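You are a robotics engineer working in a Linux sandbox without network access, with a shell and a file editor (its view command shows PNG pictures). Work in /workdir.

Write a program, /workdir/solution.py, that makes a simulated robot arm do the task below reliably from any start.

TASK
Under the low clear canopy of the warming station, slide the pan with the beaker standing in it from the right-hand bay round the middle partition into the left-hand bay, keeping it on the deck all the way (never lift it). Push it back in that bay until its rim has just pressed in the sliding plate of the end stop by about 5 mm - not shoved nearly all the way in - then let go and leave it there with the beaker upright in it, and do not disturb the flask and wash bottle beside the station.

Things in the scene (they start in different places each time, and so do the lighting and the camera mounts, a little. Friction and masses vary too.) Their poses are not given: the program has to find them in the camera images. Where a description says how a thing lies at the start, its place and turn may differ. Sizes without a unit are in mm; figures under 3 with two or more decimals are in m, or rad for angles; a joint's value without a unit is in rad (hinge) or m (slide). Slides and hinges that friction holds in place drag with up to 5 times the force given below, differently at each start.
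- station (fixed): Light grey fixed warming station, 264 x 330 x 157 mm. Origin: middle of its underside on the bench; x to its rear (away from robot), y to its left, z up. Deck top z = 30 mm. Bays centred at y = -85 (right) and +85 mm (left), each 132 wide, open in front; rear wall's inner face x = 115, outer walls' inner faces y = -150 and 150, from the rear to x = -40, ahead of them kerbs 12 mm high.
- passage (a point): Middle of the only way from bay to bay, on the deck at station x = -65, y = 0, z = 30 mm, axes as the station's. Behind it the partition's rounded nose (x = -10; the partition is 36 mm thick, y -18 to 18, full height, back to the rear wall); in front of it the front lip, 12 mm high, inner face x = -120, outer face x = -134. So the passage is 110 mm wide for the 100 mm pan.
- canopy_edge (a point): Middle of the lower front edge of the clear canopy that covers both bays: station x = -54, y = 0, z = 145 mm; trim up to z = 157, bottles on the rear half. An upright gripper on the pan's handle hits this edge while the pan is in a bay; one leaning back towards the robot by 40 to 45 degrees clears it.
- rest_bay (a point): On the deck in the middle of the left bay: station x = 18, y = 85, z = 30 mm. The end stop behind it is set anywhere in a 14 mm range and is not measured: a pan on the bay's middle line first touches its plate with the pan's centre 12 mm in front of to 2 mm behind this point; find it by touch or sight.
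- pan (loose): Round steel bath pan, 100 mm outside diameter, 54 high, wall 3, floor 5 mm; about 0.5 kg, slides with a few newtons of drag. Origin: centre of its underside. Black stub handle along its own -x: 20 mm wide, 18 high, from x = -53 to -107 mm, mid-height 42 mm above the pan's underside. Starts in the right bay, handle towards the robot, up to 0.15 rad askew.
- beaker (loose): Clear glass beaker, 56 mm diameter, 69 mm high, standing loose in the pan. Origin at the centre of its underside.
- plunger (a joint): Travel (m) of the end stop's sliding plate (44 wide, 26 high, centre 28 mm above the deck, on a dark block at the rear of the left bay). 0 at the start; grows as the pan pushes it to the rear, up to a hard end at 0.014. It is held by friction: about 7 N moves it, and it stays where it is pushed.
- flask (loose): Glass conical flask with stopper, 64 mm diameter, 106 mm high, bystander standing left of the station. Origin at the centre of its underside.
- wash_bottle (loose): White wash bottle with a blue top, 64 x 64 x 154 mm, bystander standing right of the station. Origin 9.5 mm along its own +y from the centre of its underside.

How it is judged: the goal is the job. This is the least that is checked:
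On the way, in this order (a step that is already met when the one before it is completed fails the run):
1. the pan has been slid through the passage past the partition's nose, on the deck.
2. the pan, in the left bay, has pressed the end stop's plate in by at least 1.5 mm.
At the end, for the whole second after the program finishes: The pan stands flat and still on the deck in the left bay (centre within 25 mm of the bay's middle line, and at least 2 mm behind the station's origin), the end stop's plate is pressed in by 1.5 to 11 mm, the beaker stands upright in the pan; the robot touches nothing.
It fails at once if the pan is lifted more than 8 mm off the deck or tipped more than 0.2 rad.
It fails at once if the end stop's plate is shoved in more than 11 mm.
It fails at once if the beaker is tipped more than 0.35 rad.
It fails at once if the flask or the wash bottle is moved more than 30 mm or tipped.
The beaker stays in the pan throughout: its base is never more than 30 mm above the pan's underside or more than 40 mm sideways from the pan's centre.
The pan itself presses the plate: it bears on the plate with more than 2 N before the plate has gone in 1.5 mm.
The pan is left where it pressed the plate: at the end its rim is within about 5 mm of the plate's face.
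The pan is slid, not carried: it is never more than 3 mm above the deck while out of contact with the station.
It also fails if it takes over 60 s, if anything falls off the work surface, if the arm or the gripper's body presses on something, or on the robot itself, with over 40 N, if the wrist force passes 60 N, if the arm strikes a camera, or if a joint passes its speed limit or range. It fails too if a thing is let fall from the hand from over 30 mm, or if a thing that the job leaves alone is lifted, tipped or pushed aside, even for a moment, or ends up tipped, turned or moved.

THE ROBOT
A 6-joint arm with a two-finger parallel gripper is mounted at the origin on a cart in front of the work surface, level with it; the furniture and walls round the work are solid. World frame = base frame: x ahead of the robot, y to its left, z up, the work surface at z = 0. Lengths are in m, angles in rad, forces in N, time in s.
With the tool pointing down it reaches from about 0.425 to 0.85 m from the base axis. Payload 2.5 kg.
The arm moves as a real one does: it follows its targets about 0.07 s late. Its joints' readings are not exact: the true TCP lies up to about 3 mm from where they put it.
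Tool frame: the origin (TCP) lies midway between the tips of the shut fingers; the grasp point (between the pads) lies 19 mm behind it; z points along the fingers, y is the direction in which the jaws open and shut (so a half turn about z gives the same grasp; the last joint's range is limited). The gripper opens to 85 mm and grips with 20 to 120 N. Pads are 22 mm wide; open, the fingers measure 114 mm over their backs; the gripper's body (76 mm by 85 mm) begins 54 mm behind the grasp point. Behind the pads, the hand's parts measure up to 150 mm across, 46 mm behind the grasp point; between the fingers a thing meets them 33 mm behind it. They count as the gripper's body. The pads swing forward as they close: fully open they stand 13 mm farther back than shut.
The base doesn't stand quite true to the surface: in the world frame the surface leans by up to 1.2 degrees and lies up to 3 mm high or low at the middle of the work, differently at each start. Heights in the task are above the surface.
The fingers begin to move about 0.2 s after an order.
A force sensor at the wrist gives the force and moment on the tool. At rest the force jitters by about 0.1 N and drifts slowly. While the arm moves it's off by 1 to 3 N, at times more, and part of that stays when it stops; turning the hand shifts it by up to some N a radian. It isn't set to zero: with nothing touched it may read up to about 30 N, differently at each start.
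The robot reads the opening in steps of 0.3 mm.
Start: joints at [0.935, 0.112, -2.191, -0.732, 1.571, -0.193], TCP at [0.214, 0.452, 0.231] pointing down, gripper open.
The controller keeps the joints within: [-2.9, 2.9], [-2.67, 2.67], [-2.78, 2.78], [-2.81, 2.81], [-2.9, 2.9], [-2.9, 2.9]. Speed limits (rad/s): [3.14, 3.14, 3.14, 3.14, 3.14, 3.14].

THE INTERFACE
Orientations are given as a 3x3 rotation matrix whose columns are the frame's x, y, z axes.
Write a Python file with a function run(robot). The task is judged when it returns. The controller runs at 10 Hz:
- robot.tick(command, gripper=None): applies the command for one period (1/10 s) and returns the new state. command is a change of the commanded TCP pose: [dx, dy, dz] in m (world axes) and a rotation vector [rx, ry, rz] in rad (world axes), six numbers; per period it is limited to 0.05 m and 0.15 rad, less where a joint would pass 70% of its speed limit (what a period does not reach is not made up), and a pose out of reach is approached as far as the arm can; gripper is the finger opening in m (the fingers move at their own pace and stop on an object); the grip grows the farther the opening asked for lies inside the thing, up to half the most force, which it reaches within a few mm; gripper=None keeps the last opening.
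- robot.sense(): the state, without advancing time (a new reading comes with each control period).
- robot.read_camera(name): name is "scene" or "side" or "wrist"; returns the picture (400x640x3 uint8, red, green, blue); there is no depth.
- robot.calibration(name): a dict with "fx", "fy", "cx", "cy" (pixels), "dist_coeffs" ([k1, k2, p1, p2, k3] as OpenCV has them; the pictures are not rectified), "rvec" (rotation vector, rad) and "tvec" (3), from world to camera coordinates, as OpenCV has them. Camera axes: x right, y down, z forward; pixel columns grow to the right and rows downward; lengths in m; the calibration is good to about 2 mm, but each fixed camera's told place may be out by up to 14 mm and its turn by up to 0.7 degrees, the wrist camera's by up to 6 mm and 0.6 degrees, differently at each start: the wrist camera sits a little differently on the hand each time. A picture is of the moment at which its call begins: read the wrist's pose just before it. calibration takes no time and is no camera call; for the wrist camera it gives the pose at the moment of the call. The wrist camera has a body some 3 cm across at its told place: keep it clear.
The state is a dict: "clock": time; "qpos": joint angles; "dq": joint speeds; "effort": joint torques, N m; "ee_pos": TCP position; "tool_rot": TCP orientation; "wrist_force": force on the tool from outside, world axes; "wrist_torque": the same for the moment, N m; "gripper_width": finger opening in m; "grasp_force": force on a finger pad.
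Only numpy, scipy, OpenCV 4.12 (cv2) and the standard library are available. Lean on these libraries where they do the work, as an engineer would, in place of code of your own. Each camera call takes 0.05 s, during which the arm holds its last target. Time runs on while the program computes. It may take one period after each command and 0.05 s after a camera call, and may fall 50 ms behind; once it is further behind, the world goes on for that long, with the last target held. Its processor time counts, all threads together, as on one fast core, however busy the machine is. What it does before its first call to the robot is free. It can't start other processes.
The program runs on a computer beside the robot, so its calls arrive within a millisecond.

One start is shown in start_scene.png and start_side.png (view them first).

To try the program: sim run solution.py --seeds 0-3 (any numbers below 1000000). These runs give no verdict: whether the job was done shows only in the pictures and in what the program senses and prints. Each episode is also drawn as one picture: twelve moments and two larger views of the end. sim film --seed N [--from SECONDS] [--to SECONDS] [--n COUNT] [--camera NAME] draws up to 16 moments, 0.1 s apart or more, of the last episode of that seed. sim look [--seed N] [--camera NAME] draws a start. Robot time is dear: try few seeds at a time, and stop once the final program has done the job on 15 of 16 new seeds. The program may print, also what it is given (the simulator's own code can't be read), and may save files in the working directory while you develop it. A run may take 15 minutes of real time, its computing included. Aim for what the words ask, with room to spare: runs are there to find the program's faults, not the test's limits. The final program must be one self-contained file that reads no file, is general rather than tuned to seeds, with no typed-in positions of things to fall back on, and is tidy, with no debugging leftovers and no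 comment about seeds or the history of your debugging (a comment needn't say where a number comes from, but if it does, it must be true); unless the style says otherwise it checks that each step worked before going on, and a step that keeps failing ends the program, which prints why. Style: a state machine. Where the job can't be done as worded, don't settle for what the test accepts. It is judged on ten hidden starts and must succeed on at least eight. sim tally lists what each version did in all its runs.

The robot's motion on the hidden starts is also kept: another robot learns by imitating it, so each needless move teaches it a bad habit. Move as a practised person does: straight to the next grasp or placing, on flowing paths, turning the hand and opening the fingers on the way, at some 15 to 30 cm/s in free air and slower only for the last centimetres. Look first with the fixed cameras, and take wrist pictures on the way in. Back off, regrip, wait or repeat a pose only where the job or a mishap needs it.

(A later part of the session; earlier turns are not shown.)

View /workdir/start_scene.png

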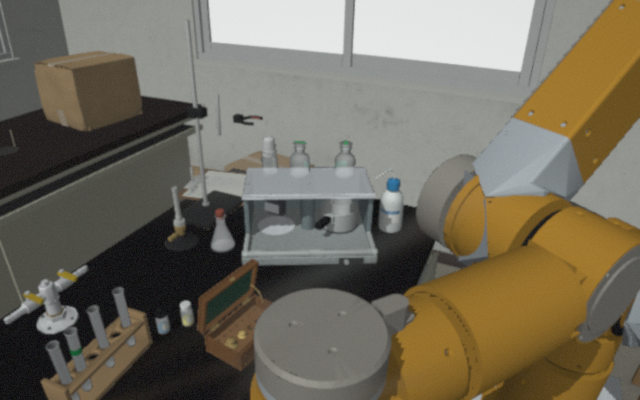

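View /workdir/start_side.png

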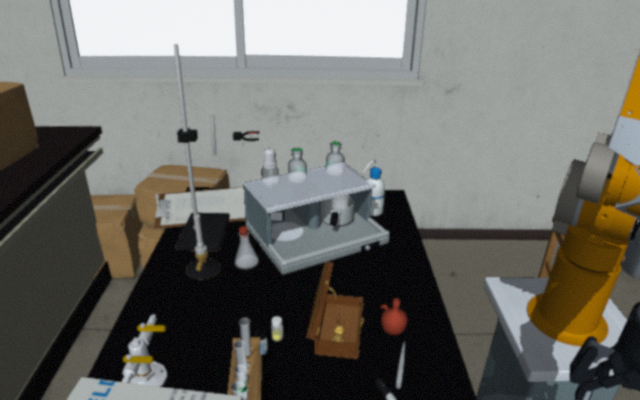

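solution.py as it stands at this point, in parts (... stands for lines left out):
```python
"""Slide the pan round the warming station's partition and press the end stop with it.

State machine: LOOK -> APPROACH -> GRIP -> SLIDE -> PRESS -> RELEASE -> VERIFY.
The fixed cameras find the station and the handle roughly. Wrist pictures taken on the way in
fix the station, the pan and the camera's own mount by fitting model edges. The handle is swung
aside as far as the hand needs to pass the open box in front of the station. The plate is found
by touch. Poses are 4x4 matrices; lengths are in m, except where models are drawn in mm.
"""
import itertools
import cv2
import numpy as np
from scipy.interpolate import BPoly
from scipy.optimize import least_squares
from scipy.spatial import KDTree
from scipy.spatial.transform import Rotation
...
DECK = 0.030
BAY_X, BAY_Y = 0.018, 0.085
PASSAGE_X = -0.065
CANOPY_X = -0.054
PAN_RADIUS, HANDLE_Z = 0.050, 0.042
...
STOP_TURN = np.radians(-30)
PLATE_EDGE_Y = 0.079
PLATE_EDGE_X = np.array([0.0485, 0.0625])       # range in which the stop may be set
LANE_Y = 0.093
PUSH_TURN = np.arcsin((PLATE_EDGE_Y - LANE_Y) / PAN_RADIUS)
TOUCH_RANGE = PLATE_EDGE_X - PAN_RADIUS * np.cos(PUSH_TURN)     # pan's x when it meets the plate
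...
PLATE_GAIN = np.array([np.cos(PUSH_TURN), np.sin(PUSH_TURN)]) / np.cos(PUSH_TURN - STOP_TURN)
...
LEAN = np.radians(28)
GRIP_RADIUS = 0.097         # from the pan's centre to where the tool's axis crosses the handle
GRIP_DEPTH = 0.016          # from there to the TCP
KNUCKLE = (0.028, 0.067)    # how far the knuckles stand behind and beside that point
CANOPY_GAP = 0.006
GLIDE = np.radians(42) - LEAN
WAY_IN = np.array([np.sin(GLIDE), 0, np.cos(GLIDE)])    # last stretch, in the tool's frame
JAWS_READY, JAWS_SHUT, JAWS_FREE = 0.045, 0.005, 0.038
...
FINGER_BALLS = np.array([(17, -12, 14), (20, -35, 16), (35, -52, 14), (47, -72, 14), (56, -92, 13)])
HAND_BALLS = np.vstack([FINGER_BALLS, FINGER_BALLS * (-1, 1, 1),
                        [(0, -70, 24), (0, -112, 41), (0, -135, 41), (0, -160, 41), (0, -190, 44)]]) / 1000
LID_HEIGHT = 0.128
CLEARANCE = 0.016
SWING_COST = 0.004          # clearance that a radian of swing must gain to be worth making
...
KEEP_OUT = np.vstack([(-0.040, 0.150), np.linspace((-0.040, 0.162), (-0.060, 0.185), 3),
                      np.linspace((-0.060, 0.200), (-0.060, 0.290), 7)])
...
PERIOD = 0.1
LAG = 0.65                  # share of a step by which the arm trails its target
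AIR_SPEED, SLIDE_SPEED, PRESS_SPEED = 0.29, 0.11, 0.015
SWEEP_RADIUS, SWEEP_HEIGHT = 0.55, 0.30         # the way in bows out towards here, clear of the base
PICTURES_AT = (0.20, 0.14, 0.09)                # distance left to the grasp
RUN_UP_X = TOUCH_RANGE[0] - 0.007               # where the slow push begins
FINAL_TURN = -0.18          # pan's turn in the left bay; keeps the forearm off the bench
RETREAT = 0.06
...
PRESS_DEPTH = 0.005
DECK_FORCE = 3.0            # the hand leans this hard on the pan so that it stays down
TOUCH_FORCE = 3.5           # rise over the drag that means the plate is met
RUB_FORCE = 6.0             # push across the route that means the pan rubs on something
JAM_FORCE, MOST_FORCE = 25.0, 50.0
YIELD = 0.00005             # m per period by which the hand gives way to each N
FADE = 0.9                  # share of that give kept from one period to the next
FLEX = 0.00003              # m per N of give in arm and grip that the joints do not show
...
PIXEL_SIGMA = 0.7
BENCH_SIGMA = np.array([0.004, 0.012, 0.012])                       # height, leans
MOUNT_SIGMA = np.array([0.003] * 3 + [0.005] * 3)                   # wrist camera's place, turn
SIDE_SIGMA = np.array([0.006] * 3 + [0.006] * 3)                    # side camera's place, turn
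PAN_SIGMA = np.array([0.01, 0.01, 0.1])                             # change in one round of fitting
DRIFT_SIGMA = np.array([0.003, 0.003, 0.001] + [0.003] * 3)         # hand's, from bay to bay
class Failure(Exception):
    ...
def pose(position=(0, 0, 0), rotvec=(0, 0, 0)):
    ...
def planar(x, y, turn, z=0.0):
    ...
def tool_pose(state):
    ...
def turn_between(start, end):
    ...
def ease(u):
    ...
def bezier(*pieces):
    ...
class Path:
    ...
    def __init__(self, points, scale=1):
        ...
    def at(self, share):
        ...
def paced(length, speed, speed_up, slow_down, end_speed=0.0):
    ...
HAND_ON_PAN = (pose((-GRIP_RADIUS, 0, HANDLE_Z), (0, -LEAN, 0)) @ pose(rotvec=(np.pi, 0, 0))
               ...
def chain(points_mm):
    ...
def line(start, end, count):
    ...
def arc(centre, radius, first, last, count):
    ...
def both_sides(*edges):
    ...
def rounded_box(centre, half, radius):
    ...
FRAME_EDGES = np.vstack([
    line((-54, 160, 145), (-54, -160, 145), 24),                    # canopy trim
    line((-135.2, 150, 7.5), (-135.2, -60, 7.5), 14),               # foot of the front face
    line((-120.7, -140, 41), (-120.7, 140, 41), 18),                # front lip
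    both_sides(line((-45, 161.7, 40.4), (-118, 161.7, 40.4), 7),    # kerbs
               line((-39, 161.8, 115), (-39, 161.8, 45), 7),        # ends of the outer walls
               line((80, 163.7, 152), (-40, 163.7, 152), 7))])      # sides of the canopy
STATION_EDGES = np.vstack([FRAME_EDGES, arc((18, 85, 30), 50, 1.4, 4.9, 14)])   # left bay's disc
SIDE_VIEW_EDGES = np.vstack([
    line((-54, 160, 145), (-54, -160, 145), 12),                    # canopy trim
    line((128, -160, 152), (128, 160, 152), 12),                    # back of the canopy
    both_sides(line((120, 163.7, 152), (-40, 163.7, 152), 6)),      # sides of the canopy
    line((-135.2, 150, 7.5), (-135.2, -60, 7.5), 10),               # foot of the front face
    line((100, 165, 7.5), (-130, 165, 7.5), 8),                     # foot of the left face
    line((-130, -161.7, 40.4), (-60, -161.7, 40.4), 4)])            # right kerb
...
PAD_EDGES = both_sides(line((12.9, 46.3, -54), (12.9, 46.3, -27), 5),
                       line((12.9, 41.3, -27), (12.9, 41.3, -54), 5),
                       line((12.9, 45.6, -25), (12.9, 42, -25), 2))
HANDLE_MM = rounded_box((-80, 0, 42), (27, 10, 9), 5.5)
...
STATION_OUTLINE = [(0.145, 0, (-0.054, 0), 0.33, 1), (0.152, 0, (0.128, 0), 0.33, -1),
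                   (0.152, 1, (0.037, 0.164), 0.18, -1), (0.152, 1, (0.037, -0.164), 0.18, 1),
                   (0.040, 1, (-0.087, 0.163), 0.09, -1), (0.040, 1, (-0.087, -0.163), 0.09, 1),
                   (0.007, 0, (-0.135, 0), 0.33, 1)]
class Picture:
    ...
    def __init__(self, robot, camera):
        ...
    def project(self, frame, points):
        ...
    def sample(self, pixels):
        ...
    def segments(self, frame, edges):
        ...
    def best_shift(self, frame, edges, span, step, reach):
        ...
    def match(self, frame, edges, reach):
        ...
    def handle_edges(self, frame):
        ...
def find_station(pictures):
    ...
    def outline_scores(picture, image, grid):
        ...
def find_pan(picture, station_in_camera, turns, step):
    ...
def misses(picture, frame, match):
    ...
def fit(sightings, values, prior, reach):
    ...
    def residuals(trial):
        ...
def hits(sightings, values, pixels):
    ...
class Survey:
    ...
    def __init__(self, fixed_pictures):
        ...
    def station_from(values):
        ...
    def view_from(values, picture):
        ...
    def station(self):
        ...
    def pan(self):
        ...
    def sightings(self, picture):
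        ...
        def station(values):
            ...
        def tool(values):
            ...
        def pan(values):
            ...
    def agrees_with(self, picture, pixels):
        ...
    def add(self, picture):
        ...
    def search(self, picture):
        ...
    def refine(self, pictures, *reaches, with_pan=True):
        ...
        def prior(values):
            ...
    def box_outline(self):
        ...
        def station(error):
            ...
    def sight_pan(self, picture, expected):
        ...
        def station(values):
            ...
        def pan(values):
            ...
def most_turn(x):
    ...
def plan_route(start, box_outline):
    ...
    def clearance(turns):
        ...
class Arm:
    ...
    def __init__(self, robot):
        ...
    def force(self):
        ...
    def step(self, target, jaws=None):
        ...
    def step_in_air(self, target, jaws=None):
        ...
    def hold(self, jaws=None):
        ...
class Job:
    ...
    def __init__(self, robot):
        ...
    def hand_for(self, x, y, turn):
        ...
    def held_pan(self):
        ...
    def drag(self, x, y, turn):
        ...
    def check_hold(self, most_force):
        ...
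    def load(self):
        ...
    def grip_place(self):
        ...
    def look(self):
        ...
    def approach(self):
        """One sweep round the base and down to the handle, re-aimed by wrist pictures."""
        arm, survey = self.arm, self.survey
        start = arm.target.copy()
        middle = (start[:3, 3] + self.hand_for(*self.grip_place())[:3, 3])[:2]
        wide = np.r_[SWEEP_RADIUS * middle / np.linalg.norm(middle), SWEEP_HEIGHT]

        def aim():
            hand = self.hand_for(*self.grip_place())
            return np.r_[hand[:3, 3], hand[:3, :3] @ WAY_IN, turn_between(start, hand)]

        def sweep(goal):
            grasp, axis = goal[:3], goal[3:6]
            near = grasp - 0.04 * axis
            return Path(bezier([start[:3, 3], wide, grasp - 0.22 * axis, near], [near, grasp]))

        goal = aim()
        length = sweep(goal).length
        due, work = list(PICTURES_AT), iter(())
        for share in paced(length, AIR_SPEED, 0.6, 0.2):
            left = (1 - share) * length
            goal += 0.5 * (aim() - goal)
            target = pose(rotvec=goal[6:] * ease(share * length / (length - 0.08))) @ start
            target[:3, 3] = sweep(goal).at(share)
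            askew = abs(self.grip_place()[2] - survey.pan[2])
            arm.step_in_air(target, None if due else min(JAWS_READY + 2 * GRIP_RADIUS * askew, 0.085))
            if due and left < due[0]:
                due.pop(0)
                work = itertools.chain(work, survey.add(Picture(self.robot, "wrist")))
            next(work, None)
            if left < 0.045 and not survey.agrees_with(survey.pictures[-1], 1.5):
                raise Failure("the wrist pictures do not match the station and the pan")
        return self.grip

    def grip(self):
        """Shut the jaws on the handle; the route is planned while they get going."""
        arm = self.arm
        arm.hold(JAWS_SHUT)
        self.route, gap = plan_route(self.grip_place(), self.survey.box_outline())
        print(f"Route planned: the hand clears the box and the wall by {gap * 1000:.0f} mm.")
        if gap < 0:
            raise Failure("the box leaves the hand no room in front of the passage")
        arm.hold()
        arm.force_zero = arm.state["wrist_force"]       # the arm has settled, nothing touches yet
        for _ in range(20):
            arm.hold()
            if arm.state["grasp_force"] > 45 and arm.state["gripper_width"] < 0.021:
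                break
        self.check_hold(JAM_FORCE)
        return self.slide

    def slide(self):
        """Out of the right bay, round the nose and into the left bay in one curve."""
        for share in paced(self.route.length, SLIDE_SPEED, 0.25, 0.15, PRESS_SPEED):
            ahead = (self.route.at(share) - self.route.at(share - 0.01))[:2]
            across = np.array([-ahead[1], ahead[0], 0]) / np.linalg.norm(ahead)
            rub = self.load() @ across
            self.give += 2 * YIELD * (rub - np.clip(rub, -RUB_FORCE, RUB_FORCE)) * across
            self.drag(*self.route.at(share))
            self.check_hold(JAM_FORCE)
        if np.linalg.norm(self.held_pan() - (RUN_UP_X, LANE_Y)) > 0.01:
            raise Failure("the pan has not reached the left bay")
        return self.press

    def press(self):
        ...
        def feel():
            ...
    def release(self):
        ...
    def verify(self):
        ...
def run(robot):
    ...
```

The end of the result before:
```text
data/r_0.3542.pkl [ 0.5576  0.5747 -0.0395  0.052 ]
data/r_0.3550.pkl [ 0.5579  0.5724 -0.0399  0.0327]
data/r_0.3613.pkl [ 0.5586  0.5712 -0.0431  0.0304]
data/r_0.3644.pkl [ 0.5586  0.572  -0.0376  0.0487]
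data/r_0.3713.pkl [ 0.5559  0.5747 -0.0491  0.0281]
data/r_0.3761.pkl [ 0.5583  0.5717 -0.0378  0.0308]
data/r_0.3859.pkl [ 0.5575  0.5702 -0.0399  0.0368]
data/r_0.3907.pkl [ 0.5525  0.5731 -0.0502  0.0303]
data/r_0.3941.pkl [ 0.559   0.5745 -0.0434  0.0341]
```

```bash
cd /workdir; python3 - <<'E'
s=open('solution.py').read()
def rep(a,b):
    global s
    assert s.count(a)==1,a
    s=s.replace(a,b)
def between(a,b,new): rep(s[s.index(a):s.index(b)],new)
rep("APPROACH -> GRIP","APPROACH -> PLAN -> GRIP")
between("        return self.grip\n","        arm.force_zero = arm.state",'''        return self.plan

    def plan(self):
        self.route, gap = plan_route(self.grip_place(), self.survey.box_outline())
        if gap < 0:
            raise Failure(f"the box leaves the hand {-gap * 1000:.0f} mm too little room to pass")
        print(f"Route planned: the hand clears the box and the wall by {gap * 1000:.0f} mm.")
        return self.grip

    def grip(self):
        arm = self.arm
        for _ in range(2):
            arm.hold(JAWS_SHUT)
''')
rep("# the arm has settled, nothing touches yet","# the arm is still, the jaws not yet moving")
rep('''        for share in paced(self.route.length''','''        most = 0.0
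        for share in paced(self.route.length''')
rep('''            self.check_hold(JAM_FORCE)
        if np''','''            self.check_hold(JAM_FORCE)
            most = max(most, np.linalg.norm(self.load()[:2]))
        if np''')
rep('''        return self.press
''','''        print(f"Pan slid into the left bay with at most {most:.1f} N.")
        return self.press
''')
open('solution.py','w').write(s)
E
cat solution.py; awk 'length>105' solution.py
```

```bash
cd /workdir; sim run solution.py --seeds 100-105 | grep -v drawn
```

```text
"""Slide the pan round the warming station's partition and press the end stop with it.

State machine: LOOK -> APPROACH -> PLAN -> GRIP -> SLIDE -> PRESS -> RELEASE -> VERIFY.
The fixed cameras find the station and the handle roughly. Wrist pictures taken on the way in
fix the station, the pan and the camera's own mount by fitting model edges. The handle is swung
aside as far as the hand needs to pass the open box in front of the station. The plate is found
by touch. Poses are 4x4 matrices; lengths are in m, except where models are drawn in mm.
"""
import itertools

import cv2
import numpy as np
from scipy.interpolate import BPoly
from scipy.optimize import least_squares
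from scipy.spatial import KDTree
from scipy.spatial.transform import Rotation

cv2.setNumThreads(1)

# Station and pan, in the station's frame.
DECK = 0.030
BAY_X, BAY_Y = 0.018, 0.085
PASSAGE_X = -0.065
CANOPY_X = -0.054
PAN_RADIUS, HANDLE_Z = 0.050, 0.042

# The end stop is mounted askew, its plate facing the left wall's side of the bay, so the pan meets
# the plate's right edge. A lane close to that wall pushes most nearly along the plate's travel.
STOP_TURN = np.radians(-30)
PLATE_EDGE_Y = 0.079
PLATE_EDGE_X = np.array([0.0485, 0.0625])       # range in which the stop may be set
LANE_Y = 0.093
PUSH_TURN = np.arcsin((PLATE_EDGE_Y - LANE_Y) / PAN_RADIUS)
TOUCH_RANGE = PLATE_EDGE_X - PAN_RADIUS * np.cos(PUSH_TURN)     # pan's x when it meets the plate
# The plate's travel for each unit of the pan's travel in x and y.
PLATE_GAIN = np.array([np.cos(PUSH_TURN), np.sin(PUSH_TURN)]) / np.cos(PUSH_TURN - STOP_TURN)

# Grasp. Held by the very end of the handle, the hand clears the canopy with little lean, and so
# needs little room in front of the station.
LEAN = np.radians(28)
GRIP_RADIUS = 0.097         # from the pan's centre to where the tool's axis crosses the handle
GRIP_DEPTH = 0.016          # from there to the TCP
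KNUCKLE = (0.028, 0.067)    # how far the knuckles stand behind and beside that point
CANOPY_GAP = 0.006
GLIDE = np.radians(42) - LEAN
WAY_IN = np.array([np.sin(GLIDE), 0, np.cos(GLIDE)])    # last stretch, in the tool's frame
JAWS_READY, JAWS_SHUT, JAWS_FREE = 0.045, 0.005, 0.038

# Clearance. The shut hand is covered by balls: y and z in the tool's frame, and radius.
FINGER_BALLS = np.array([(17, -12, 14), (20, -35, 16), (35, -52, 14), (47, -72, 14), (56, -92, 13)])
HAND_BALLS = np.vstack([FINGER_BALLS, FINGER_BALLS * (-1, 1, 1),
                        [(0, -70, 24), (0, -112, 41), (0, -135, 41), (0, -160, 41), (0, -190, 44)]]) / 1000
LID_HEIGHT = 0.128
CLEARANCE = 0.016
SWING_COST = 0.004          # clearance that a radian of swing must gain to be worth making
# The end of the left wall, and the front of the strip beside it where the flask stands.
KEEP_OUT = np.vstack([(-0.040, 0.150), np.linspace((-0.040, 0.162), (-0.060, 0.185), 3),
                      np.linspace((-0.060, 0.200), (-0.060, 0.290), 7)])

# Motion.
PERIOD = 0.1
LAG = 0.65                  # share of a step by which the arm trails its target
AIR_SPEED, SLIDE_SPEED, PRESS_SPEED = 0.29, 0.11, 0.015
SWEEP_RADIUS, SWEEP_HEIGHT = 0.55, 0.30         # the way in bows out towards here, clear of the base
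PICTURES_AT = (0.20, 0.14, 0.09)                # distance left to the grasp
RUN_UP_X = TOUCH_RANGE[0] - 0.007               # where the slow push begins
FINAL_TURN = -0.18          # pan's turn in the left bay; keeps the forearm off the bench
RETREAT = 0.06

# Touch.
PRESS_DEPTH = 0.005
DECK_FORCE = 3.0            # the hand leans this hard on the pan so that it stays down
TOUCH_FORCE = 3.5           # rise over the drag that means the plate is met
RUB_FORCE = 6.0             # push across the route that means the pan rubs on something
JAM_FORCE, MOST_FORCE = 25.0, 50.0
YIELD = 0.00005             # m per period by which the hand gives way to each N
FADE = 0.9                  # share of that give kept from one period to the next
FLEX = 0.00003              # m per N of give in arm and grip that the joints do not show

# Expected errors, for weighting the fits.
PIXEL_SIGMA = 0.7
BENCH_SIGMA = np.array([0.004, 0.012, 0.012])                       # height, leans
MOUNT_SIGMA = np.array([0.003] * 3 + [0.005] * 3)                   # wrist camera's place, turn
SIDE_SIGMA = np.array([0.006] * 3 + [0.006] * 3)                    # side camera's place, turn
PAN_SIGMA = np.array([0.01, 0.01, 0.1])                             # change in one round of fitting
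DRIFT_SIGMA = np.array([0.003, 0.003, 0.001] + [0.003] * 3)         # hand's, from bay to bay


class Failure(Exception):
    """A step did not work."""


# ---------------------------------------------------------------------------- geometry

def pose(position=(0, 0, 0), rotvec=(0, 0, 0)):
    frame = np.eye(4)
    frame[:3, :3] = cv2.Rodrigues(np.array(rotvec, float))[0]
    frame[:3, 3] = position
    return frame


def planar(x, y, turn, z=0.0):
    return pose((x, y, z), (0, 0, turn))


def tool_pose(state):
    frame = pose(state["ee_pos"])
    frame[:3, :3] = state["tool_rot"]
    return frame


def turn_between(start, end):
    """Rotation vector, in world axes, that turns one pose into another."""
    return Rotation.from_matrix(end[:3, :3] @ start[:3, :3].T).as_rotvec()


def ease(u):
    u = np.clip(u, 0, 1)
    return u * u * (3 - 2 * u)


def bezier(*pieces):
    """Points along Bezier curves joined end to end."""
    return np.vstack([BPoly(np.array(p)[:, None], [0, 1])(np.linspace(0, 1, 80)) for p in pieces])


class Path:
    """A line through points, addressed by the share of its length. scale weights the coordinates."""

    def __init__(self, points, scale=1):
        self.points = points
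        self.along = np.r_[0, np.linalg.norm(np.diff(points, axis=0) * scale, axis=1).cumsum()]
        self.length = self.along[-1]

    def at(self, share):
        return np.array([np.interp(share * self.length, self.along, c) for c in self.points.T])


def paced(length, speed, speed_up, slow_down, end_speed=0.0):
    """Share of a path covered after each period."""
    s = np.linspace(0, length, 1000)
    v = np.minimum(np.sqrt(2 * speed_up * s), np.sqrt(end_speed**2 + 2 * slow_down * (length - s)))
    v = np.minimum(v, speed)
    t = np.r_[0, (2 * np.diff(s) / (v[1:] + v[:-1])).cumsum()]
    return np.interp(np.linspace(0, t[-1], int(t[-1] / PERIOD) + 2)[1:], t, s) / length


HAND_ON_PAN = (pose((-GRIP_RADIUS, 0, HANDLE_Z), (0, -LEAN, 0)) @ pose(rotvec=(np.pi, 0, 0))
               @ pose((0, 0, GRIP_DEPTH)))


# ---------------------------------------------------------------------------- edge models
# An edge is a set of short segments that run with the brighter side on their left.

def chain(points_mm):
    return np.stack([points_mm[:-1], points_mm[1:]], axis=1) / 1000


def line(start, end, count):
    return chain(np.linspace(start, end, count + 1))


def arc(centre, radius, first, last, count):
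    a = np.linspace(first, last, count + 1)
    radius = radius / np.cos((a[1] - a[0]) / 2)
    return chain(centre + radius * np.c_[np.cos(a), np.sin(a), 0 * a])


def both_sides(*edges):
    edges = np.vstack(edges)
    return np.vstack([edges, edges[:, ::-1] * (1, -1, 1)])


def rounded_box(centre, half, radius):
    """Points on the corners of a box with rounded edges."""
    rays = np.array(list(itertools.product((-1, -0.5, -0.01, 0.01, 0.5, 1), repeat=3)))
    rays = rays[np.abs(rays).max(axis=1) == 1]
    rays /= np.linalg.norm(rays, axis=1, keepdims=True)
    return centre + np.sign(rays) * (np.array(half) - radius) + rays * radius


FRAME_EDGES = np.vstack([
    line((-54, 160, 145), (-54, -160, 145), 24),                    # canopy trim
    line((-135.2, 150, 7.5), (-135.2, -60, 7.5), 14),               # foot of the front face
    line((-120.7, -140, 41), (-120.7, 140, 41), 18),                # front lip
    both_sides(line((-45, 161.7, 40.4), (-118, 161.7, 40.4), 7),    # kerbs
               line((-39, 161.8, 115), (-39, 161.8, 45), 7),        # ends of the outer walls
               line((80, 163.7, 152), (-40, 163.7, 152), 7))])      # sides of the canopy
STATION_EDGES = np.vstack([FRAME_EDGES, arc((18, 85, 30), 50, 1.4, 4.9, 14)])   # left bay's disc
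SIDE_VIEW_EDGES = np.vstack([
    line((-54, 160, 145), (-54, -160, 145), 12),                    # canopy trim
    line((128, -160, 152), (128, 160, 152), 12),                    # back of the canopy
    both_sides(line((120, 163.7, 152), (-40, 163.7, 152), 6)),      # sides of the canopy
    line((-135.2, 150, 7.5), (-135.2, -60, 7.5), 10),               # foot of the front face
    line((100, 165, 7.5), (-130, 165, 7.5), 8),                     # foot of the left face
    line((-130, -161.7, 40.4), (-60, -161.7, 40.4), 4)])            # right kerb

# The light side faces of the open pads as the wrist camera sees them, in the tool's frame.
PAD_EDGES = both_sides(line((12.9, 46.3, -54), (12.9, 46.3, -27), 5),
                       line((12.9, 41.3, -27), (12.9, 41.3, -54), 5),
                       line((12.9, 45.6, -25), (12.9, 42, -25), 2))

HANDLE_MM = rounded_box((-80, 0, 42), (27, 10, 9), 5.5)

# The station's long level edges for the search from afar:
# height, axis across the edge, middle (x, y), length, sign of the contrast along that axis.
STATION_OUTLINE = [(0.145, 0, (-0.054, 0), 0.33, 1), (0.152, 0, (0.128, 0), 0.33, -1),
                   (0.152, 1, (0.037, 0.164), 0.18, -1), (0.152, 1, (0.037, -0.164), 0.18, 1),
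                   (0.040, 1, (-0.087, 0.163), 0.09, -1), (0.040, 1, (-0.087, -0.163), 0.09, 1),
                   (0.007, 0, (-0.135, 0), 0.33, 1)]


# ---------------------------------------------------------------------------- vision

class Picture:
    """A rectified picture, with the told poses of the camera and the tool when it was taken."""

    def __init__(self, robot, camera):
        self.tool = tool_pose(robot.sense())
        told = robot.calibration(camera)
        raw = robot.read_camera(camera)
        self.view = pose(told["tvec"], told["rvec"])
        self.matrix = np.array([[told["fx"], 0, told["cx"]], [0, told["fy"], told["cy"]], [0, 0, 1]])
        self.colour = cv2.undistort(raw, self.matrix, np.asarray(told["dist_coeffs"], float))
        self.grey = cv2.cvtColor(self.colour, cv2.COLOR_RGB2GRAY).astype(np.float32)

    def project(self, frame, points):
        """Pixels of points given in a frame whose pose is in camera coordinates."""
        rays = (points @ frame[:3, :3].T + frame[:3, 3]) @ self.matrix.T
        return rays[..., :2] / rays[..., 2:]

    def sample(self, pixels):
        """Grey levels at the pixels; NaN outside the picture."""
        grid = pixels.reshape(len(pixels), -1, 2).astype(np.float32)
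        levels = cv2.remap(self.grey, grid, None, cv2.INTER_LINEAR, borderValue=np.nan)
        return levels.reshape(pixels.shape[:-1])

    def segments(self, frame, edges):
        """The segments' ends in the picture, and their normals towards the bright side."""
        ends = self.project(frame, edges)
        normals = (ends[:, 1] - ends[:, 0])[:, ::-1] * (1, -1)
        return ends, normals / np.linalg.norm(normals, axis=1, keepdims=True)

    def best_shift(self, frame, edges, span, step, reach):
        """Score and x, y shift of the frame that put most contrast across the edges."""
        normals = self.segments(frame, edges)[1]
        shifts = np.mgrid[-span:span + step / 2:step, -span:span + step / 2:step, :1].reshape(3, -1).T
        pixels = self.project(frame, edges.mean(axis=1) + shifts[:, None])
        bright, dark = self.sample(pixels + reach * normals), self.sample(pixels - reach * normals)
        scores = np.fmax(np.tanh(3 * (bright - dark) / (bright + dark + 10)), 0).mean(axis=1)
        return scores.max(), shifts[scores.argmax(), :2]

    def match(self, frame, edges, reach):
        """Middles, found pixels and normals of the segments that have an edge within reach."""
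        ends, normals = self.segments(frame, edges)
        offsets = np.arange(-reach - 1, reach + 1.1, 0.5)
        bases = np.linspace(ends[:, 0], ends[:, 1], 11, axis=1)[:, 1::2, None]
        profiles = self.sample(bases + normals[:, None, None] * offsets[:, None]).mean(axis=1)
        rises = np.nan_to_num(profiles[:, 3:] - profiles[:, :-3])
        peak = rises[:, 1:-1].argmax(axis=1) + 1
        before, top, after = (rises[np.arange(len(peak)), peak + i] for i in (-1, 0, 1))
        fine = 0.25 * (before - after) / np.minimum(before - 2 * top + after, -1e-6)
        found = ends.mean(axis=1) + normals * (offsets[peak] + 0.75 + fine)[:, None]
        good = (top > 6) & (top >= np.maximum(before, after)) & np.isfinite(profiles).all(axis=1)
        return edges.mean(axis=1)[good], found[good], normals[good]

    def handle_edges(self, frame):
        """Silhouette of the handle of a pan with this pose in camera coordinates."""
        pixels = self.project(frame, HANDLE_MM / 1000).astype(np.float32)
        ring = cv2.convexHull(pixels, returnPoints=False)[:, 0]
        ring = np.r_[ring, ring[0]]
        along = np.r_[0, np.linalg.norm(np.diff(pixels[ring], axis=0), axis=1).cumsum()]
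        cuts = (np.arange(36)[:, None] + (0.2, 0.8)) / 36 * along[-1]
        return np.stack([np.interp(cuts, along, c) for c in HANDLE_MM[ring].T], axis=-1) / 1000


def find_station(pictures):
    """Search the bench, seen from above, for the station. Returns its pose by each camera."""
    cell, size = 0.006, 200
    flat = [cv2.GaussianBlur(np.sqrt(p.grey), (0, 0), 0.8) for p in pictures]

    def outline_scores(picture, image, grid):
        scores, plans = 0, {}
        for height, axis, middle, length, sign in STATION_OUTLINE:
            if height not in plans:
                level = (picture.view @ grid @ pose((0, 0, height)))[:3, [0, 1, 3]]
                plans[height] = cv2.warpPerspective(
                    image, picture.matrix @ level * (cell, cell, 1), (size, size),
                    flags=cv2.INTER_LINEAR | cv2.WARP_INVERSE_MAP, borderMode=cv2.BORDER_REPLICATE)
            slope = np.clip(cv2.Sobel(plans[height], -1, 1 - axis, axis, scale=sign / 6), -1, 1)
            cells = round(length / cell)
            slope = cv2.blur(slope, (cells, 1) if axis else (1, cells))
            scores = scores + np.roll(slope, [-round(m / cell) for m in middle], (1, 0))
        return scores / len(STATION_OUTLINE)

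    best, poses = 0.25, None
    slack = np.ones((11, 11), np.uint8)     # the two cameras may disagree by this much
    for turn in np.arange(-1.8, 1.8, 0.05):
        grid = planar(0.6, 0, turn) @ planar(-size * cell / 2, -size * cell / 2, 0)
        maps = [outline_scores(p, image, grid) for p, image in zip(pictures, flat)]
        joint = np.mean([cv2.dilate(m, slack) for m in maps], axis=0)
        if joint.max() > best:
            best = joint.max()
            near = cv2.dilate((joint == best).astype(np.uint8), slack)
            poses = [grid @ planar(*np.multiply(cv2.minMaxLoc(m, near)[3], cell), 0) for m in maps]
< truncated lines 306-427 >
...sults, key=lambda result: result[0])[1]
        frame = self.view_from(self.values, picture) @ self.station
        self.values[12:] = find_pan(picture, frame, np.arange(-0.96, 1, 0.06), 0.002)[1]

    def refine(self, pictures, *reaches, with_pan=True):
        """Adjust the station, the mount and the pan together to wrist pictures."""
        def prior(values):
            return np.r_[values[2:5] / BENCH_SIGMA, values[6:12] / MOUNT_SIGMA,
                         (values[12:] - self.pan) / PAN_SIGMA]

        for reach in reaches:
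            sightings = [s for p in pictures for s in self.sightings(p)[:3 if with_pan else 2]]
            self.values = fit(sightings, self.values, prior, reach)

    def box_outline(self):
        """Station x, y of the wooden box's outline at the height of its open lid; empty if no box
        stands in front. The side camera is first set right on the station, now well known."""
        picture = self.side_picture

        def station(error):
            return pose(error[:3], error[3:]) @ picture.view @ self.station

        told = station(np.zeros(6))
        edges = SIDE_VIEW_EDGES @ told[:3, :3].T + told[:3, 3]
        right, down = picture.best_shift(np.eye(4), edges, 0.035, 0.001, 2)[1] / told[2, 3]
        error = np.array([0, 0, 0, -down, right, 0])
        for reach in (4, 3, 2):
            error = fit([(picture, SIDE_VIEW_EDGES, station)], error, lambda e: e / SIDE_SIGMA, reach)
        x, y = np.mgrid[-0.40:-0.14:0.002, -0.15:0.30:0.002]
        plan = np.dstack([x, y, np.full_like(x, LID_HEIGHT)])
        pixels = picture.project(station(error), plan).astype(np.float32)
        colours = cv2.remap(cv2.GaussianBlur(picture.colour, (0, 0), 0.7), pixels, None, cv2.INTER_LINEAR)
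        red, green, blue = colours.astype(float).transpose(2, 0, 1)
        wood = (red > 1.3 * blue + 10) & (red > 1.2 * green)
        outlines = cv2.findContours(wood.astype(np.uint8), cv2.RETR_EXTERNAL, cv2.CHAIN_APPROX_NONE)[0]
        return np.vstack([np.zeros((0, 2))] + [plan[o[:, 0, 1], o[:, 0, 0], :2] for o in outlines
                                               if cv2.contourArea(o) > 40])

    def sight_pan(self, picture, expected):
        """The pan's x, y on the deck, sought near the expected x, y and turn. The station and the
        handle are fitted in the same picture, which leaves out the joints' errors."""
        def station(values):
            return self.view_from(self.values, picture) @ self.station @ pose(values[:3], values[3:6])

        def pan(values):
            return station(values) @ planar(*expected, DECK) @ planar(*values[6:])

        values = np.zeros(9)
        values[:2] = picture.best_shift(station(values), FRAME_EDGES, 0.008, 0.001, 3)[1]
        handle = picture.handle_edges(pan(values))
        values[6:8] = picture.best_shift(pan(values), handle, 0.015, 0.001, 3)[1]
        sightings = [(picture, FRAME_EDGES, station), (picture, handle, pan)]
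        for reach in (6, 4, 2):
            values = fit(sightings, values, lambda trial: trial[:6] / DRIFT_SIGMA, reach)
        if (hits(sightings, values, 2) < (20, 22)).any():
            raise Failure("the wrist picture does not show the pan where it was left")
        return (np.linalg.inv(station(values)) @ pan(values))[:2, 3]


# ---------------------------------------------------------------------------- route

def most_turn(x):
    """How far askew a pan at this x may be held before a knuckle comes near the canopy's edge."""
    back, side = GRIP_RADIUS + KNUCKLE[0], KNUCKLE[1]
    return np.arccos((x - CANOPY_X + CANOPY_GAP) / np.hypot(back, side)) - np.arctan2(side, back)


def plan_route(start, box_outline):
    """The pan's x, y and turn from the grasp to the left bay, and the hand's least clearance.

    The handle is swung to the left, so that it tows the pan, as little as clears the box.
    """
    x, y, turn = start
    curve = Path(bezier([(x, y), (-0.040, y), (PASSAGE_X, -0.052), (PASSAGE_X, 0)],
                        [(PASSAGE_X, 0), (PASSAGE_X, 0.055), (-0.042, LANE_Y), (RUN_UP_X, LANE_Y)]))
    shares = np.linspace(0, 1, 60)
    places = curve.at(shares).T
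    balls = HAND_BALLS[:, :2] @ HAND_ON_PAN[:3, 1:3].T + HAND_ON_PAN[:3, 3]
    above = np.maximum(DECK + balls[:, 2] - LID_HEIGHT, 0)
    obstacles = KDTree(np.vstack([box_outline, KEEP_OUT]))

    def clearance(turns):
        spots = (places @ (1, 1j))[:, None] + np.exp(1j * turns)[:, None] * (balls[:, :2] @ (1, 1j))
        apart = obstacles.query(np.dstack([spots.real, spots.imag]), distance_upper_bound=0.1)[0]
        return (np.hypot(apart, above) - HAND_BALLS[:, 2]).min()

    trials = []
    for swing, peak in itertools.product(np.arange(0, 1.01, 0.05), (0.5, 0.42, 0.58, 0.34)):
        bump = ease(np.minimum(shares / peak, (1 - shares) / (1 - peak)))
        turns = turn + (FINAL_TURN - turn) * ease(shares) - swing * bump
        turns = np.maximum(turns, -most_turn(places[:, 0]))
        gap = clearance(turns)
        trials.append((gap - SWING_COST * swing, gap, turns))
        if gap >= CLEARANCE:
            break
    _, gap, turns = max(trials, key=lambda trial: trial[0])
    return Path(np.c_[places, turns], scale=(1, 1, GRIP_RADIUS)), gap


# ---------------------------------------------------------------------------- arm

class Arm:
    """Sends absolute poses to a controller that takes changes of pose."""

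    def __init__(self, robot):
        self.robot = robot
        self.state = robot.sense()
        self.target = tool_pose(self.state)
        self.force_zero = self.state["wrist_force"]

    @property
    def force(self):
        return self.state["wrist_force"] - self.force_zero

    def step(self, target, jaws=None):
        change = np.r_[target[:3, 3] - self.target[:3, 3], turn_between(self.target, target)]
        self.state = self.robot.tick(change, gripper=jaws)
        self.target = target.copy()
        return change

    def step_in_air(self, target, jaws=None):
        """A step that also learns, from where the arm gets to, what target the controller holds."""
        lag = LAG * self.step(target, jaws)
        reached = tool_pose(self.state)
        error = np.r_[reached[:3, 3] - target[:3, 3], turn_between(target, reached)] + lag
        if np.linalg.norm(error[:3]) > 0.03:
            raise Failure("the arm does not follow its path")
        self.target[:3, 3] += 0.2 * error[:3]
        self.target[:3, :3] = pose(rotvec=0.2 * error[3:])[:3, :3] @ target[:3, :3]

    def hold(self, jaws=None):
        self.step(self.target, jaws)


# ---------------------------------------------------------------------------- the job

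class Job:
    """Each state does one step, checks it, and returns the next state."""

    def __init__(self, robot):
        self.robot = robot
        self.arm = self.survey = self.route = None
        self.give = np.zeros(3)     # how far the hand has yielded to forces
        self.depth = None           # how far the plate has been pressed
        self.left_at = None         # where the pan stood then

    def hand_for(self, x, y, turn):
        """Pose of the hand that holds the pan at this place on the deck."""
        return self.survey.station @ pose(self.give) @ planar(x, y, turn, DECK) @ HAND_ON_PAN

    def held_pan(self):
        """The held pan's x, y on the deck, going by the joints."""
        pan = tool_pose(self.arm.state) @ np.linalg.inv(HAND_ON_PAN)
        return (np.linalg.inv(self.survey.station) @ pan)[:2, 3]

    def drag(self, x, y, turn):
        """One period of moving the held pan, keeping it lightly pressed on the deck."""
        self.give[2] += YIELD * np.clip(self.load()[2] - DECK_FORCE, -5, 8)
        self.give *= FADE
        self.arm.step(self.hand_for(x, y, turn))

    def check_hold(self, most_force):
        state = self.arm.state
        if state["grasp_force"] < 20 or not 0.016 < state["gripper_width"] < 0.025:
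            raise Failure(f"no hold on the handle: jaws at {state['gripper_width'] * 1000:.1f} mm")
        if np.linalg.norm(self.arm.force) > most_force:
            raise Failure(f"the pan is stuck: {np.linalg.norm(self.arm.force):.0f} N on the hand")

    def load(self):
        """Force on the hand in the station's axes."""
        return self.survey.station[:3, :3].T @ self.arm.force

    def grip_place(self):
        """The pan's x, y and turn once gripped. If the handle is so askew that a knuckle would
        come near the canopy, the hand stays straighter and the jaws turn the pan as they shut."""
        x, y, turn = self.survey.pan
        return x, y, np.clip(turn, -most_turn(x), most_turn(x))

    def look(self):
        self.survey = Survey([Picture(self.robot, camera) for camera in ("scene", "side")])
        self.arm = Arm(self.robot)
        return self.approach

    def approach(self):
        """One sweep round the base and down to the handle, re-aimed by wrist pictures."""
        arm, survey = self.arm, self.survey
        start = arm.target.copy()
        middle = (start[:3, 3] + self.hand_for(*self.grip_place())[:3, 3])[:2]
        wide = np.r_[SWEEP_RADIUS * middle / np.linalg.norm(middle), SWEEP_HEIGHT]

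        def aim():
            hand = self.hand_for(*self.grip_place())
            return np.r_[hand[:3, 3], hand[:3, :3] @ WAY_IN, turn_between(start, hand)]

        def sweep(goal):
            grasp, axis = goal[:3], goal[3:6]
            near = grasp - 0.04 * axis
            return Path(bezier([start[:3, 3], wide, grasp - 0.22 * axis, near], [near, grasp]))

        goal = aim()
        length = sweep(goal).length
        due, work = list(PICTURES_AT), iter(())
        for share in paced(length, AIR_SPEED, 0.6, 0.2):
            left = (1 - share) * length
            goal += 0.5 * (aim() - goal)
            target = pose(rotvec=goal[6:] * ease(share * length / (length - 0.08))) @ start
            target[:3, 3] = sweep(goal).at(share)
            askew = abs(self.grip_place()[2] - survey.pan[2])
            arm.step_in_air(target, None if due else min(JAWS_READY + 2 * GRIP_RADIUS * askew, 0.085))
            if due and left < due[0]:
                due.pop(0)
                work = itertools.chain(work, survey.add(Picture(self.robot, "wrist")))
            next(work, None)
            if left < 0.045 and not survey.agrees_with(survey.pictures[-1], 1.5):
                raise Failure("the wrist pictures do not match the station and the pan")
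        return self.plan

    def plan(self):
        self.route, gap = plan_route(self.grip_place(), self.survey.box_outline())
        if gap < 0:
            raise Failure(f"the box leaves the hand {-gap * 1000:.0f} mm too little room to pass")
        print(f"Route planned: the hand clears the box and the wall by {gap * 1000:.0f} mm.")
        return self.grip

    def grip(self):
        arm = self.arm
        for _ in range(2):
            arm.hold(JAWS_SHUT)
        arm.force_zero = arm.state["wrist_force"]       # the arm is still, the jaws not yet moving
        for _ in range(20):
            arm.hold()
            if arm.state["grasp_force"] > 45 and arm.state["gripper_width"] < 0.021:
                break
        self.check_hold(JAM_FORCE)
        return self.slide

    def slide(self):
        """Out of the right bay, round the nose and into the left bay in one curve."""
        most = 0.0
        for share in paced(self.route.length, SLIDE_SPEED, 0.25, 0.15, PRESS_SPEED):
            ahead = (self.route.at(share) - self.route.at(share - 0.01))[:2]
            across = np.array([-ahead[1], ahead[0], 0]) / np.linalg.norm(ahead)
            rub = self.load() @ across
            self.give += 2 * YIELD * (rub - np.clip(rub, -RUB_FORCE, RUB_FORCE)) * across
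            self.drag(*self.route.at(share))
            self.check_hold(JAM_FORCE)
            most = max(most, np.linalg.norm(self.load()[:2]))
        if np.linalg.norm(self.held_pan() - (RUN_UP_X, LANE_Y)) > 0.01:
            raise Failure("the pan has not reached the left bay")
        print(f"Pan slid into the left bay with at most {most:.1f} N.")
        return self.press

    def press(self):
        """Push until the force steps up at the plate, then on by the depth asked for."""
        x, stride = RUN_UP_X, PRESS_SPEED * PERIOD
        drags = [-self.load()[0]]

        def feel():
            """Force on the plate, and the pan's place measured along the plate's travel."""
            force = -self.load()[0] - np.median(drags[-7:])
            return force, PLATE_GAIN @ self.held_pan() - FLEX * force

        place, touch = feel()[1], None
        while touch is None or place + stride < touch + PRESS_DEPTH:    # the arm runs on a little
            x += stride
            if x > TOUCH_RANGE[1] + (0.007 if touch is None else 0.018):
                raise Failure("the plate was not felt to move where it can be")
            self.drag(x, LANE_Y, FINAL_TURN)
            self.check_hold(MOST_FORCE)
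            before = place
            push, place = feel()
            if push < TOUCH_FORCE:
                touch = None
                drags.append(-self.load()[0])
            elif touch is None:
                touch = (before + place) / 2
        self.arm.hold()
        self.depth, self.left_at = feel()[1] - touch, self.held_pan()
        print(f"Plate pressed in {self.depth * 1000:.1f} mm with {push:.0f} N.")
        return self.release

    def release(self):
        """Ease off the push while the jaws start to open, then draw back."""
        arm = self.arm
        eased = pose((0, 0, 0.001)) @ tool_pose(arm.state)
        for _ in range(15):
            arm.step(eased, JAWS_FREE)
            if arm.state["gripper_width"] > 0.028:
                break
        else:
            raise Failure("the jaws do not open")
        for share in paced(RETREAT, AIR_SPEED, 0.6, 0.6):
            arm.step(eased @ pose(-RETREAT * share * WAY_IN))
        return self.verify

    def verify(self):
        if abs(self.depth - PRESS_DEPTH) > 0.002:
            raise Failure("the plate is not pressed in by the depth asked for")
        seen = self.survey.sight_pan(Picture(self.robot, "wrist"), (*self.left_at, FINAL_TURN))
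        moved = np.linalg.norm(seen - self.left_at)
        if moved > 0.005:
            raise Failure(f"the pan stands {moved * 1000:.0f} mm from where it pressed the plate")
        print(f"Done: pan seen at station x = {seen[0] * 1000:.1f}, y = {seen[1] * 1000:.1f} mm, "
              f"{moved * 1000:.1f} mm from where the joints put it.")
        return None


def run(robot):
    state = Job(robot).look
    try:
        while state:
            state = state()
    except Failure as why:
        print(f"Stopped in {state.__name__.upper()}: {why}.")
                        [(0, -70, 24), (0, -112, 41), (0, -135, 41), (0, -160, 41), (0, -190, 44)]]) / 1000
        colours = cv2.remap(cv2.GaussianBlur(picture.colour, (0, 0), 0.7), pixels, None, cv2.INTER_LINEAR)
```

```text
seed 100: ran (12.53 s, 0.33 s of it while the program computed)
  peaks (forces smoothed over 0.04 s; joint_speed as a share of its limit): {'wrist_N': 15.34, 'joint_speed': 0.3}
  printed:
    Route planned: the hand clears the box and the wall by 48 mm.
    Pan slid into the left bay with at most 3.4 N.
    Plate pressed in 4.9 mm with 16 N.
    Done: pan seen at station x = 18.2, y = 92.3 mm, 3.0 mm from where the joints put it.
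seed 101: ran (12.27 s, 0.37 s of it while the program computed)
  peaks (forces smoothed over 0.04 s; joint_speed as a share of its limit): {'wrist_N': 22.18, 'joint_speed': 0.27}
  printed:
    Route planned: the hand clears the box and the wall by 48 mm.
    Pan slid into the left bay with at most 3.4 N.
    Plate pressed in 5.3 mm with 16 N.
    Done: pan seen at station x = 11.6, y = 97.9 mm, 0.4 mm from where the joints put it.
seed 102: ran (12.56 s, 0.36 s of it while the program computed)
  peaks (forces smoothed over 0.04 s; joint_speed as a share of its limit): {'wrist_N': 20.81, 'joint_speed': 0.25}
  printed:
    Route planned: the hand clears the box and the wall by 48 mm.
    Pan slid into the left bay with at most 3.2 N.
    Plate pressed in 5.2 mm with 16 N.
    Done: pan seen at station x = 16.6, y = 93.9 mm, 2.4 mm from where the joints put it.
seed 103: ran (12.14 s, 0.34 s of it while the program computed)
  peaks (forces smoothed over 0.04 s; joint_speed as a share of its limit): {'wrist_N': 17.26, 'joint_speed': 0.28}
  printed:
    Route planned: the hand clears the box and the wall by 48 mm.
    Pan slid into the left bay with at most 3.1 N.
    Plate pressed in 5.3 mm with 13 N.
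    Done: pan seen at station x = 18.5, y = 94.2 mm, 2.0 mm from where the joints put it.
seed 104: ran (12.19 s, 0.39 s of it while the program computed)
  peaks (forces smoothed over 0.04 s; joint_speed as a share of its limit): {'wrist_N': 21.1, 'joint_speed': 0.31}
  printed:
    Route planned: the hand clears the box and the wall by 48 mm.
    Pan slid into the left bay with at most 3.1 N.
    Plate pressed in 5.3 mm with 15 N.
    Done: pan seen at station x = 13.0, y = 98.6 mm, 1.4 mm from where the joints put it.
seed 105: ran (12.06 s, 0.36 s of it while the program computed)
  peaks (forces smoothed over 0.04 s; joint_speed as a share of its limit): {'wrist_N': 18.65, 'joint_speed': 0.27}
  printed:
    Route planned: the hand clears the box and the wall by 48 mm.
    Pan slid into the left bay with at most 2.3 N.
    Plate pressed in 5.6 mm with 15 N.
    Done: pan seen at station x = 12.9, y = 95.8 mm, 0.7 mm from where the joints put it.
6 run
```

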